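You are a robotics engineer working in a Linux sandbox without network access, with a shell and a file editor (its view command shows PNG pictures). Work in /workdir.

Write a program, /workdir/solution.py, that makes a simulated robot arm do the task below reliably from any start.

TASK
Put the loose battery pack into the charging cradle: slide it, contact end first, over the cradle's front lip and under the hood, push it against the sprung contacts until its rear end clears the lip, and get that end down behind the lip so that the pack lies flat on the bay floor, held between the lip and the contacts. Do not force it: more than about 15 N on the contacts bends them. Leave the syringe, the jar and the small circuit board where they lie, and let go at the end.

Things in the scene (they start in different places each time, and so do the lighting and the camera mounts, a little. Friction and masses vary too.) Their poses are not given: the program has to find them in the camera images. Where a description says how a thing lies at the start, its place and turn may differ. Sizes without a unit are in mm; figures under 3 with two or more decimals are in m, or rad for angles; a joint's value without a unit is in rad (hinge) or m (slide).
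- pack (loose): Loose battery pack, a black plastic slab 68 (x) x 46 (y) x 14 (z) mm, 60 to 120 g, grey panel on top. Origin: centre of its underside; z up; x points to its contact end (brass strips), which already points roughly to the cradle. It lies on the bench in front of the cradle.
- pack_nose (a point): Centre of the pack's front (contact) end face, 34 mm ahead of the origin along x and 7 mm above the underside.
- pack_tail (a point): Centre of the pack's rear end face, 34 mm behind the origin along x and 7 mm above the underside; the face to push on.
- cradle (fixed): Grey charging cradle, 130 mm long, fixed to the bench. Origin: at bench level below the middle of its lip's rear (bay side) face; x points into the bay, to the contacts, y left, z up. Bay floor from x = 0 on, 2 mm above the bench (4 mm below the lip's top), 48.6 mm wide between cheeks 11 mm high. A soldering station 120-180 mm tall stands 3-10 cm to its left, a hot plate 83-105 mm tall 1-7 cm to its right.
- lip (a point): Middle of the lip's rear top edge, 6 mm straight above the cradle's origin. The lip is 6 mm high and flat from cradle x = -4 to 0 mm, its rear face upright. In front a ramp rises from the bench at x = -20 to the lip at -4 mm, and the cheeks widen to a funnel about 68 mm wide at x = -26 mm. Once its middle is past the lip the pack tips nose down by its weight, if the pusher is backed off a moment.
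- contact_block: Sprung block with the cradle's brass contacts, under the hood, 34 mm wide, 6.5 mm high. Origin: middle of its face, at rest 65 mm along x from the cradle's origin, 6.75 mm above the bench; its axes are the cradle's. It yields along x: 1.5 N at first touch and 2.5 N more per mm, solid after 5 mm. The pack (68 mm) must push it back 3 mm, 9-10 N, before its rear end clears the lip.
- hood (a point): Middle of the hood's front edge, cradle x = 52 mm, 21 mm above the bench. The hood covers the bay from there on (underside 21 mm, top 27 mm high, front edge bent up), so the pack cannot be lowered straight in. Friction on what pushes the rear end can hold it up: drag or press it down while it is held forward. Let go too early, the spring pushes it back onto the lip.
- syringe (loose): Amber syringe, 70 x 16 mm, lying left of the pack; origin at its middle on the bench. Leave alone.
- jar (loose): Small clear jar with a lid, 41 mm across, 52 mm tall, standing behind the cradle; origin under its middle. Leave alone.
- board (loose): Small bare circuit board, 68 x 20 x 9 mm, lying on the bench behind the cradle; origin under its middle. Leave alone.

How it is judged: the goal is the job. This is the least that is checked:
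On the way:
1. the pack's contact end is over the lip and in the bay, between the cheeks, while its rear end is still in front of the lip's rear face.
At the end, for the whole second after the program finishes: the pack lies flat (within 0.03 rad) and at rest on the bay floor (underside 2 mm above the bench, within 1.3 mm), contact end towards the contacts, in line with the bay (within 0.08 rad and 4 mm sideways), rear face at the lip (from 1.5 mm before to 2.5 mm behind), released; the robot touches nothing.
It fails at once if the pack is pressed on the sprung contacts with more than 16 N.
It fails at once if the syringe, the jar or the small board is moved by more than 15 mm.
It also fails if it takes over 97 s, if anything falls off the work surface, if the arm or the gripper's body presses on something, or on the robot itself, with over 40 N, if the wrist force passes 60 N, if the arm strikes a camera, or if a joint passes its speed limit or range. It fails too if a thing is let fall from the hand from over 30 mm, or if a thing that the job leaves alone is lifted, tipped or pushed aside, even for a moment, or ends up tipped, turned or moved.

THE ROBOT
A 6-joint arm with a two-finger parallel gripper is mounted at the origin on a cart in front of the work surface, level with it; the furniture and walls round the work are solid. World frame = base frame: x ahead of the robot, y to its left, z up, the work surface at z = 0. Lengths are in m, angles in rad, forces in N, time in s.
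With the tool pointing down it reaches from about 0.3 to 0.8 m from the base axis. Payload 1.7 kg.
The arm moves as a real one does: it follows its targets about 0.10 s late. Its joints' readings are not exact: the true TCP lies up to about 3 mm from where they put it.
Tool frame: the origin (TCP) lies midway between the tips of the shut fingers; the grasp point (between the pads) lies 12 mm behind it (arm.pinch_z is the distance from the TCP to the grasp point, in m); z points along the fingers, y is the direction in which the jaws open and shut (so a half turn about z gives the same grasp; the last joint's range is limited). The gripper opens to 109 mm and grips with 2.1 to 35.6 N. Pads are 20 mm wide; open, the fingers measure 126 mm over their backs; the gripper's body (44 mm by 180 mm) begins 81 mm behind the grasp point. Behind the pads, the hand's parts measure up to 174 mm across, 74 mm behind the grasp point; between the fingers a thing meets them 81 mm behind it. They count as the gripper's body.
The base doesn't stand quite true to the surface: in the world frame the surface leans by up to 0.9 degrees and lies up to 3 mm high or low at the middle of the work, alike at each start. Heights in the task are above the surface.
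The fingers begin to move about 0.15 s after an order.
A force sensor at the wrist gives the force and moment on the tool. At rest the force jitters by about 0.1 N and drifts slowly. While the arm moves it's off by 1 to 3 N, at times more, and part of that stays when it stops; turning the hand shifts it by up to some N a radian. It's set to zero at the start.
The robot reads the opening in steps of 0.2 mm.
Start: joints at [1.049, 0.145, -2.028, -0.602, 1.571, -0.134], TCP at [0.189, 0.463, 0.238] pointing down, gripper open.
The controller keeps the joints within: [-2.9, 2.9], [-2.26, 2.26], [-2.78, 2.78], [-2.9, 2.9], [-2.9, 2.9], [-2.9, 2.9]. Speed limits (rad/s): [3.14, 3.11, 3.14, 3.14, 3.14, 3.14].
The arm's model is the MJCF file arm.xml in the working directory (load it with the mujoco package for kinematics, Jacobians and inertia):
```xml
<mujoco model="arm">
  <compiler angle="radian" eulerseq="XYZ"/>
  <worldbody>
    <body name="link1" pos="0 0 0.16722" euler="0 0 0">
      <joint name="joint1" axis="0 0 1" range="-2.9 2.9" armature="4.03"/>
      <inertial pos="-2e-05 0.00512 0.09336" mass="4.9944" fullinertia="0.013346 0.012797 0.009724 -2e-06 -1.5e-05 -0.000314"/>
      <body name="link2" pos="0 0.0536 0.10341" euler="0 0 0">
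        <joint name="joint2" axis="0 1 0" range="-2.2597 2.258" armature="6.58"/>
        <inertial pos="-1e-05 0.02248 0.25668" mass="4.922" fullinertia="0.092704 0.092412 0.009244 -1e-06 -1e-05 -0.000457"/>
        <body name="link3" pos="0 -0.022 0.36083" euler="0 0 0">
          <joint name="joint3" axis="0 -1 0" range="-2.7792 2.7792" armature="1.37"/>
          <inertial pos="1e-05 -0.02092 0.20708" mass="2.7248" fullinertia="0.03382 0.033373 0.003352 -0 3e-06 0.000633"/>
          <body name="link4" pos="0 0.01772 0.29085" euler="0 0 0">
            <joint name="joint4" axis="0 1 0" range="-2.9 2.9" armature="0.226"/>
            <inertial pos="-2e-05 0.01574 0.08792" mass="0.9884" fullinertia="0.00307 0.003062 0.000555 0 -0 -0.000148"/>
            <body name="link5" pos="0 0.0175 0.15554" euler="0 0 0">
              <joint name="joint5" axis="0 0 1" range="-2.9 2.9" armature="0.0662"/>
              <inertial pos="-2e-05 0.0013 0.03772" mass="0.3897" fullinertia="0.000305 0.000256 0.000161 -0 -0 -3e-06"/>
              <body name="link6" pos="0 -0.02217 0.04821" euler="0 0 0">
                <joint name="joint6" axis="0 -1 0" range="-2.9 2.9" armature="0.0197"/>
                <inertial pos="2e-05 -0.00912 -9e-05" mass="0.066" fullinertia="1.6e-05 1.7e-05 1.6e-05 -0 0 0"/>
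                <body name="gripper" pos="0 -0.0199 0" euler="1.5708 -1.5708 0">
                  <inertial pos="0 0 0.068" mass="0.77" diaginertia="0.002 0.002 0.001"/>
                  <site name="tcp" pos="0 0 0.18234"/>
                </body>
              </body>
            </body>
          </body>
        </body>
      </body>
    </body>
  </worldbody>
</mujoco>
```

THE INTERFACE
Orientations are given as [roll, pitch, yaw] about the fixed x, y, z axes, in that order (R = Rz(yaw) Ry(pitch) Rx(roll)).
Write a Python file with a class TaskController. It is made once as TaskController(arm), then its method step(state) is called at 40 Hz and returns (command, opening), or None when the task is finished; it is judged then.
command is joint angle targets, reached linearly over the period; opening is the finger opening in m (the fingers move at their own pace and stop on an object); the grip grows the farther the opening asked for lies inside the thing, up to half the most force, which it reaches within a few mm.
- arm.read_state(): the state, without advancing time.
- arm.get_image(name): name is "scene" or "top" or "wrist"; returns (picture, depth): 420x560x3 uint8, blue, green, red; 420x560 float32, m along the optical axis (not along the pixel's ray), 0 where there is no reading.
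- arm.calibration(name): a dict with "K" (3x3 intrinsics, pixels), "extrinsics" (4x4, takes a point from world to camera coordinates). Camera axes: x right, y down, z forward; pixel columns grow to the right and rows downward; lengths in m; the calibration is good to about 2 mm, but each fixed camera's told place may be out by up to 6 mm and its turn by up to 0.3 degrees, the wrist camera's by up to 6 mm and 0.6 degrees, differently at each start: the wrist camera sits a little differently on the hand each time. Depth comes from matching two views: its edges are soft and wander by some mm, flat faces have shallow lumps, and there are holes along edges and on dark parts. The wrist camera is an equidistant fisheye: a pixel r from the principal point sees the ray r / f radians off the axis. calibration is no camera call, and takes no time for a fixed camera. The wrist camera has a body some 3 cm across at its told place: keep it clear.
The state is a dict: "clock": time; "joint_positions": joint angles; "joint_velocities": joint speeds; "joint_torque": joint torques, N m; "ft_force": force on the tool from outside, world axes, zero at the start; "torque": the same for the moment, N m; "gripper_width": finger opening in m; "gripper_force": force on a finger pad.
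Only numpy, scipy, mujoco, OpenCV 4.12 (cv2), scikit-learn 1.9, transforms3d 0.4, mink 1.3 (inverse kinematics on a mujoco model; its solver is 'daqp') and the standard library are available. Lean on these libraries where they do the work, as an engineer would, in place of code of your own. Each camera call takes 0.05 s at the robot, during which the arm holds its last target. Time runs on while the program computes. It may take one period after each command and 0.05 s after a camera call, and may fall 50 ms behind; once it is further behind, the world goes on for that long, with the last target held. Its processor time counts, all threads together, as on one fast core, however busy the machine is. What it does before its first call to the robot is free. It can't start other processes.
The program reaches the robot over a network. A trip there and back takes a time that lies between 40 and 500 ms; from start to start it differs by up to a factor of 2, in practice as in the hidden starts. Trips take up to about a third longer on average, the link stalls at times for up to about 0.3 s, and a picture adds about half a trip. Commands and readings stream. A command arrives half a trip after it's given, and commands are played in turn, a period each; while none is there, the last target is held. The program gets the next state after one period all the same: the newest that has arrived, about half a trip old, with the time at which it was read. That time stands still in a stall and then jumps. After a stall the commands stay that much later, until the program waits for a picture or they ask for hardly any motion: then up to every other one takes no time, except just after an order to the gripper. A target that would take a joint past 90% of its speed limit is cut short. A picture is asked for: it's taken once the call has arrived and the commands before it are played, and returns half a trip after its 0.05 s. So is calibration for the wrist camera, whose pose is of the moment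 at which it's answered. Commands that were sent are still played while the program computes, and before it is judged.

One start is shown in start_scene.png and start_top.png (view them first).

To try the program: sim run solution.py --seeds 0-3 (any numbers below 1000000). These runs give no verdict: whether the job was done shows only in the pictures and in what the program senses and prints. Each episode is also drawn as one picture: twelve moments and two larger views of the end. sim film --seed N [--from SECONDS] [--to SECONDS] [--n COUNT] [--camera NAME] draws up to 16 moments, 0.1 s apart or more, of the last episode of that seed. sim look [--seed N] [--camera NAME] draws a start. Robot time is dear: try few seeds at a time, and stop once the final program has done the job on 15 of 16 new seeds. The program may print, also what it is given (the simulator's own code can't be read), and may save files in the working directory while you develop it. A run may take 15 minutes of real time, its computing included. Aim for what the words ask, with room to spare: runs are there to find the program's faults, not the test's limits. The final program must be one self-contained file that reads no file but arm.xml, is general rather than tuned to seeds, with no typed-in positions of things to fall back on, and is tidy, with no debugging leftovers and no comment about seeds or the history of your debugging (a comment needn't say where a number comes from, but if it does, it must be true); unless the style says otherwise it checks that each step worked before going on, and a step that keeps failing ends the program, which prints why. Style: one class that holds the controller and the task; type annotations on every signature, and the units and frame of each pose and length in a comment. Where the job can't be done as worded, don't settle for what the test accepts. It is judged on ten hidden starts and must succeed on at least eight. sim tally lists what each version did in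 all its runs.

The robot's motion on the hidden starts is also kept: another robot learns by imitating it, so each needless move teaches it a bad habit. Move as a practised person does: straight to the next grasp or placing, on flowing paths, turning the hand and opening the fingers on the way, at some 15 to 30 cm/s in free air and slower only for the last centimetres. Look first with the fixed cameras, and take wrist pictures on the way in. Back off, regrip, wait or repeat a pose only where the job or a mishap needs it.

View /workdir/start_scene.png

View /workdir/start_top.png

```bash
cd /workdir; ls -la; cat arm.xml; sim --help; sim run --help; sim look --help; sim film --help; nproc
```

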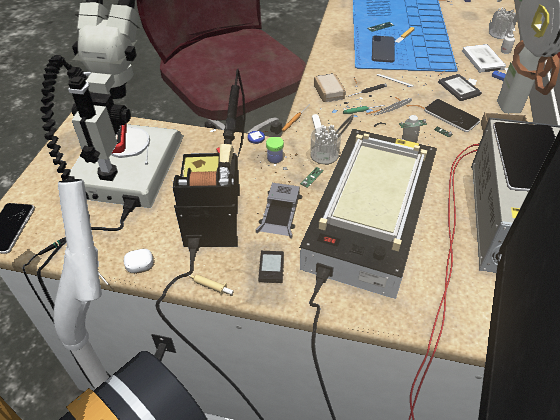

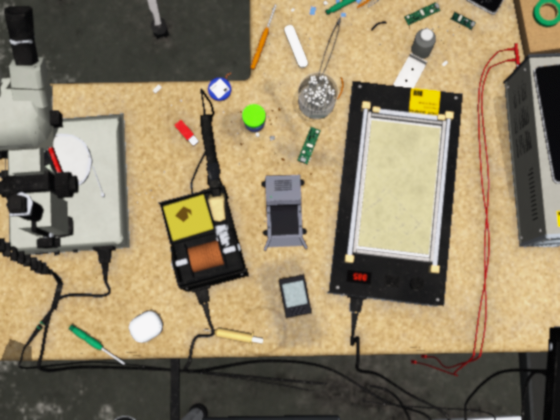

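```text
total 720
drwxr-xr-x  3 agent agent   4096 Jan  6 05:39 .
drwxr-xr-x 23 root  root    4096 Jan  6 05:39 ..
-rw-r--r--  1 agent agent   2083 Jan  1  1970 arm.xml
drwxr-xr-x  2 agent agent   4096 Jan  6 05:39 pics
-rw-r--r--  1 agent agent 410032 Jan  1  1970 start_scene.png
-rw-r--r--  1 agent agent 305712 Jan  1  1970 start_top.png
<mujoco model="arm">
  <compiler angle="radian" eulerseq="XYZ"/>
  <worldbody>
    <body name="link1" pos="0 0 0.16722" euler="0 0 0">
      <joint name="joint1" axis="0 0 1" range="-2.9 2.9" armature="4.03"/>
      <inertial pos="-2e-05 0.00512 0.09336" mass="4.9944" fullinertia="0.013346 0.012797 0.009724 -2e-06 -1.5e-05 -0.000314"/>
      <body name="link2" pos="0 0.0536 0.10341" euler="0 0 0">
        <joint name="joint2" axis="0 1 0" range="-2.2597 2.258" armature="6.58"/>
        <inertial pos="-1e-05 0.02248 0.25668" mass="4.922" fullinertia="0.092704 0.092412 0.009244 -1e-06 -1e-05 -0.000457"/>
        <body name="link3" pos="0 -0.022 0.36083" euler="0 0 0">
          <joint name="joint3" axis="0 -1 0" range="-2.7792 2.7792" armature="1.37"/>
          <inertial pos="1e-05 -0.02092 0.20708" mass="2.7248" fullinertia="0.03382 0.033373 0.003352 -0 3e-06 0.000633"/>
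          <body name="link4" pos="0 0.01772 0.29085" euler="0 0 0">
            <joint name="joint4" axis="0 1 0" range="-2.9 2.9" armature="0.226"/>
            <inertial pos="-2e-05 0.01574 0.08792" mass="0.9884" fullinertia="0.00307 0.003062 0.000555 0 -0 -0.000148"/>
            <body name="link5" pos="0 0.0175 0.15554" euler="0 0 0">
              <joint name="joint5" axis="0 0 1" range="-2.9 2.9" armature="0.0662"/>
              <inertial pos="-2e-05 0.0013 0.03772" mass="0.3897" fullinertia="0.000305 0.000256 0.000161 -0 -0 -3e-06"/>
              <body name="link6" pos="0 -0.02217 0.04821" euler="0 0 0">
                <joint name="joint6" axis="0 -1 0" range="-2.9 2.9" armature="0.0197"/>
                <inertial pos="2e-05 -0.00912 -9e-05" mass="0.066" fullinertia="1.6e-05 1.7e-05 1.6e-05 -0 0 0"/>
                <body name="gripper" pos="0 -0.0199 0" euler="1.5708 -1.5708 0">
                  <inertial pos="0 0 0.068" mass="0.77" diaginertia="0.002 0.002 0.001"/>
                  <site name="tcp" pos="0 0 0.18234"/>
                </body>
              </body>
            </body>
          </body>
        </body>
      </body>
    </body>
  </worldbody>
</mujoco>usage: sim [-h] {run,look,film,tally} ...

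positional arguments:
  {run,look,film,tally}

options:
  -h, --help            show this help message and exit
usage: sim run [-h] [--seeds SEEDS] [--film] program

positional arguments:
  program

options:
  -h, --help     show this help message and exit
  --seeds SEEDS
  --film
usage: sim look [-h] [--seed SEED] [--camera CAMERA]

options:
  -h, --help       show this help message and exit
  --seed SEED
  --camera CAMERA
usage: sim film [-h] [--seed SEED] [--from START] [--to STOP] [--n N]
                [--camera CAMERA]

options:
  -h, --help       show this help message and exit
  --seed SEED
  --from START
  --to STOP
  --n N
  --camera CAMERA
4
```

```bash
cd /workdir; sim look --seed 1; sim look --seed 2 --camera top; sim look --seed 2 --camera wrist; ls pics; sim tally; python -c "import matplotlib; print(matplotlib.__version__)"; python --version
```

```text
picture: /workdir/pics/look_1.png
picture: /workdir/pics/look_2.png
picture: /workdir/pics/look_3.png
look_1.png
look_2.png
look_3.png
no runs yet
Python 3.13.15
Traceback (most recent call last):
  File "<string>", line 1, in <module>
    import matplotlib; print(matplotlib.__version__)
    ^^^^^^^^^^^^^^^^^
ModuleNotFoundError: No module named 'matplotlib'
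```

View /workdir/pics/look_1.png

View /workdir/pics/look_2.png

View /workdir/pics/look_3.png

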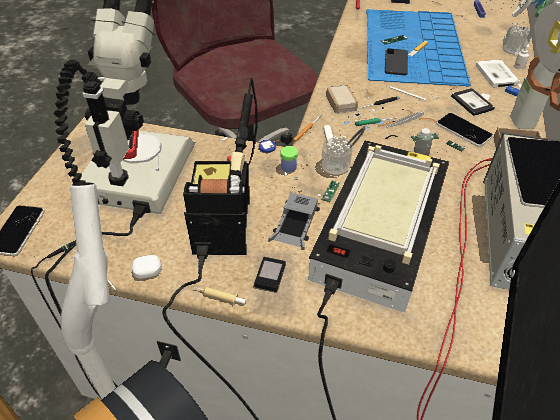

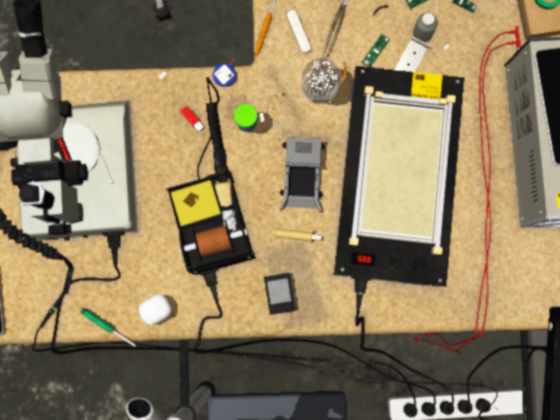

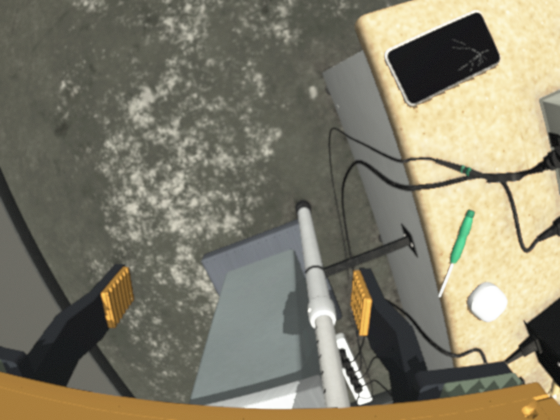

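```bash
cd /workdir; mkdir -p data dev; cat > dev/probe0.py <<'E'
import numpy as np, pickle, time, os
class TaskController:
    def __init__(self, arm):
        self.arm=arm
    def step(self, s):
        d={'state':s}
        print(s, self.arm.pinch_z, [a for a in dir(self.arm) if not a.startswith('_')])
        for n in ('top','scene','wrist'):
            d[n]=self.arm.get_image(n); print(n,self.arm.read_state()['clock'])
            d[n+'_cal']=self.arm.calibration(n); print(d[n+'_cal'],self.arm.read_state()['clock'])
        i=len([f for f in os.listdir('/workdir/data') if f.startswith('p0_')])
        pickle.dump(d,open('/workdir/data/p0_%d_%d.pkl'%(i,os.getpid()),'wb'))
        return None
E
sim run dev/probe0.py --seeds 0-3; ls data pics
```

```text
seed 0: ran (2.49 s)
  peaks (forces smoothed over 0.04 s; joint_speed as a share of its limit): {'wrist_N': 0.08, 'joint_speed': 0.0}
  printed:
    {'clock': 0.0, 'joint_positions': array([ 1.04899964,  0.14559191, -2.02908777, -0.60192722,  1.57080241,
           -0.13400514]), 'joint_velocities': array([ 1.13467969e-03, -3.84413018e-04, -2.54819766e-03, -8.91340366e-04,
           -1.61806096e-03, -5.16933861e-05]), 'joint_torque': array([-3.16596809e-02, -2.39813824e+01,  1.72563633e+01, -3.20378777e+00,
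           -8.62920179e-03,  1.15500898e-02]), 'ft_force': array([0., 0., 0.]), 'torque': array([-5.70504880e-05, -8.02718592e-04,  4.85572824e-04]), 'gripper_force': 0.0, 'gripper_width': 0.10878299999999999} 0.0115 ['Unreachable', 'calibration', 'get_image', 'pinch_z', 'read_state']
    top 0.2333
    {'K': array([[763.9831759 ,   0.        , 276.4567091 ],
           [  0.        , 763.9831759 , 212.39587096],
           [  0.        ,   0.        ,   1.        ]]), 'extrinsics': array([[ 0.00266971, -0.99996774,  0.00757514, -0.00210747],
           [-0.99298871, -0.00354615, -0.11815599,  0.58406729],
           [ 0.11817904, -0.00720659, -0.99296615,  1.29012109],
           [ 0.        ,  0.        ,  0.        ,  1.        ]])} 0.2333
    scene 0.55
    {'K': array([[520.11907848,   0.        , 273.38561156],
           [  0.        , 520.11907848, 207.5150683 ],
           [  0.        ,   0.        ,   1.        ]]), 'extrinsics': array([[ 0.23274494, -0.97235358, -0.0189289 , -0.15899882],
           [-0.719571  , -0.15907946, -0.67595214,  0.42193289],
           [ 0.65425329,  0.17094513, -0.73670238,  0.74394957],
           [ 0.        ,  0.        ,  0.        ,  1.        ]])} 0.55
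    wrist 0.8833
    {'K': array([[385.46725033,   0.        , 281.25661505],
           [  0.        , 385.46725033, 210.23337016],
           [  0.        ,   0.        ,   1.        ]]), 'extrinsics': array([[ 9.25190325e-01, -3.79502206e-01, -9.68892593e-04,
            -2.18298854e-02],
           [-3.62403875e-01, -8.84258184e-01,  2.94535049e-01,
             4.39655610e-01],
           [-1.12633452e-01, -2.72149847e-01, -9.55640187e-01,
             5.54472427e-01],
           [ 0.00000000e+00,  0.00000000e+00,  0.00000000e+00,
             1.00000000e+00]])} 1.0833
seed 1: ran (2.07 s)
  peaks (forces smoothed over 0.04 s; joint_speed as a share of its limit): {'wrist_N': 0.08, 'joint_speed': 0.0}
  printed:
    {'clock': 0.0, 'joint_positions': array([ 1.04900195,  0.14559402, -2.02909099, -0.60192951,  1.57080307,
           -0.13399904]), 'joint_velocities': array([-0.00020936,  0.00056304, -0.00226154, -0.00016332,  0.00212199,
            0.00164418]), 'joint_torque': array([-2.54027729e-02, -2.40192179e+01,  1.72706438e+01, -3.19950286e+00,
            2.32546086e-02,  2.68778030e-02]), 'ft_force': array([0., 0., 0.]), 'torque': array([0.00930397, 0.00620229, 0.00350584]), 'gripper_force': 0.0, 'gripper_width': 0.10878299999999999} 0.0115 ['Unreachable', 'calibration', 'get_image', 'pinch_z', 'read_state']
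    top 0.1583
    {'K': array([[763.9831759 ,   0.        , 276.4567091 ],
           [  0.        , 763.9831759 , 212.39587096],
           [  0.        ,   0.        ,   1.        ]]), 'extrinsics': array([[-0.01919873, -0.99976096,  0.01046072, -0.00732774],
           [-0.99541532,  0.01813265, -0.09391248,  0.55171121],
           [ 0.09370035, -0.01221576, -0.9955255 ,  1.29957717],
           [ 0.        ,  0.        ,  0.        ,  1.        ]])} 0.1583
    scene 0.3667
    {'K': array([[520.11907848,   0.        , 273.38561156],
           [  0.        , 520.11907848, 207.5150683 ],
           [  0.        ,   0.        ,   1.        ]]), 'extrinsics': array([[ 2.58705027e-01, -9.65956370e-01,  9.87967166e-06,
            -1.55969964e-01],
           [-7.02917762e-01, -1.88264337e-01, -6.85903171e-01,
             4.42915025e-01],
           [ 6.62554397e-01,  1.77439654e-01, -7.27692820e-01,
             7.26907551e-01],
           [ 0.00000000e+00,  0.00000000e+00,  0.00000000e+00,
             1.00000000e+00]])} 0.3667
    wrist 0.6083
    {'K': array([[385.46725033,   0.        , 281.25661505],
           [  0.        , 385.46725033, 210.23337016],
           [  0.        ,   0.        ,   1.        ]]), 'extrinsics': array([[ 9.25190545e-01, -3.79501668e-01, -9.68946250e-04,
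            -2.18275601e-02],
           [-3.62403370e-01, -8.84258458e-01,  2.94534849e-01,
             4.39658679e-01],
           [-1.12633265e-01, -2.72149708e-01, -9.55640248e-01,
             5.54464671e-01],
           [ 0.00000000e+00,  0.00000000e+00,  0.00000000e+00,
             1.00000000e+00]])} 0.7167
seed 2: ran (2.49 s)
  peaks (forces smoothed over 0.04 s; joint_speed as a share of its limit): {'wrist_N': 0.08, 'joint_speed': 0.0}
  printed:
    {'clock': 0.0, 'joint_positions': array([ 1.04900505,  0.1455941 , -2.0290895 , -0.60192743,  1.57080056,
           -0.13399719]), 'joint_velocities': array([-0.00045174, -0.00065044,  0.00063414,  0.00061882,  0.00118023,
           -0.00148083]), 'joint_torque': array([-3.15560287e-02, -2.40446514e+01,  1.72552358e+01, -3.20436297e+00,
           -6.01111323e-03, -2.07750826e-02]), 'ft_force': array([0., 0., 0.]), 'torque': array([-0.00014283,  0.00135166,  0.00101928]), 'gripper_force': 0.0, 'gripper_width': 0.10878299999999999} 0.0115 ['Unreachable', 'calibration', 'get_image', 'pinch_z', 'read_state']
    top 0.2667
    {'K': array([[763.9831759 ,   0.        , 276.4567091 ],
           [  0.        , 763.9831759 , 212.39587096],
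           [  0.        ,   0.        ,   1.        ]]), 'extrinsics': array([[-2.92831182e-02, -9.99571004e-01, -5.53205620e-04,
             4.06214427e-03],
           [-9.92975611e-01,  2.91533656e-02, -1.14671346e-01,
             5.68643386e-01],
           [ 1.14638280e-01, -2.80861488e-03, -9.93403330e-01,
             1.31810525e+00],
           [ 0.00000000e+00,  0.00000000e+00,  0.00000000e+00,
             1.00000000e+00]])} 0.2667
    scene 0.575
    {'K': array([[520.11907848,   0.        , 273.38561156],
           [  0.        , 520.11907848, 207.5150683 ],
           [  0.        ,   0.        ,   1.        ]]), 'extrinsics': array([[ 0.25588695, -0.96669692,  0.00435069, -0.17282727],
           [-0.70984382, -0.19094864, -0.67798257,  0.42070462],
           [ 0.65623442,  0.17039858, -0.7350651 ,  0.75217412],
           [ 0.        ,  0.        ,  0.        ,  1.        ]])} 0.575
    wrist 0.8833
    {'K': array([[385.46725033,   0.        , 281.25661505],
           [  0.        , 385.46725033, 210.23337016],
           [  0.        ,   0.        ,   1.        ]]), 'extrinsics': array([[ 9.25190417e-01, -3.79501980e-01, -9.68945456e-04,
            -2.18250429e-02],
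           [-3.62403603e-01, -8.84258177e-01,  2.94535405e-01,
             4.39667891e-01],
           [-1.12633567e-01, -2.72150185e-01, -9.55640077e-01,
             5.54458374e-01],
           [ 0.00000000e+00,  0.00000000e+00,  0.00000000e+00,
             1.00000000e+00]])} 1.1083
seed 3: ran (2.31 s)
  peaks (forces smoothed over 0.04 s; joint_speed as a share of its limit): {'wrist_N': 0.08, 'joint_speed': 0.0}
  printed:
    {'clock': 0.0, 'joint_positions': array([ 1.04900282,  0.14559369, -2.02909181, -0.6019277 ,  1.57080617,
           -0.13400025]), 'joint_velocities': array([-0.00077182,  0.00119153, -0.00038913,  0.00100572, -0.00038141,
           -0.00102441]), 'joint_torque': array([-5.57051472e-02, -2.40873821e+01,  1.72487356e+01, -3.17199259e+00,
            7.60437470e-03, -4.12889307e-03]), 'ft_force': array([0., 0., 0.]), 'torque': array([-0.0073245 ,  0.00114722,  0.00558365]), 'gripper_force': 0.0, 'gripper_width': 0.10878299999999999} 0.0115 ['Unreachable', 'calibration', 'get_image', 'pinch_z', 'read_state']
    top 0.2083
    {'K': array([[763.9831759 ,   0.        , 276.4567091 ],
           [  0.        , 763.9831759 , 212.39587096],
           [  0.        ,   0.        ,   1.        ]]), 'extrinsics': array([[-0.01245918, -0.99992082,  0.00176597, -0.00634459],
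           [-0.99478969,  0.01221649, -0.10121379,  0.56538005],
           [ 0.1011842 , -0.00301781, -0.99486313,  1.31901556],
           [ 0.        ,  0.        ,  0.        ,  1.        ]])} 0.2083
    scene 0.4917
    {'K': array([[520.11907848,   0.        , 273.38561156],
           [  0.        , 520.11907848, 207.5150683 ],
           [  0.        ,   0.        ,   1.        ]]), 'extrinsics': array([[ 0.29595008, -0.9549157 ,  0.02344246, -0.17202918],
           [-0.69475686, -0.23203379, -0.68078868,  0.42869802],
           [ 0.65553524,  0.18519266, -0.73210466,  0.74736813],
           [ 0.        ,  0.        ,  0.        ,  1.        ]])} 0.4917
    wrist 0.7667
    {'K': array([[385.46725033,   0.        , 281.25661505],
           [  0.        , 385.46725033, 210.23337016],
           [  0.        ,   0.        ,   1.        ]]), 'extrinsics': array([[ 9.25190302e-01, -3.79502262e-01, -9.68476355e-04,
            -2.18287180e-02],
           [-3.62404044e-01, -8.84258121e-01,  2.94535031e-01,
             4.39660415e-01],
           [-1.12633094e-01, -2.72149975e-01, -9.55640192e-01,
             5.54468603e-01],
           [ 0.00000000e+00,  0.00000000e+00,  0.00000000e+00,
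             1.00000000e+00]])} 0.9333
4 run
data:
p0_0_969.pkl
p0_1_966.pkl
p0_2_965.pkl
p0_3_967.pkl

pics:
look_1.png
look_2.png
look_3.png
```

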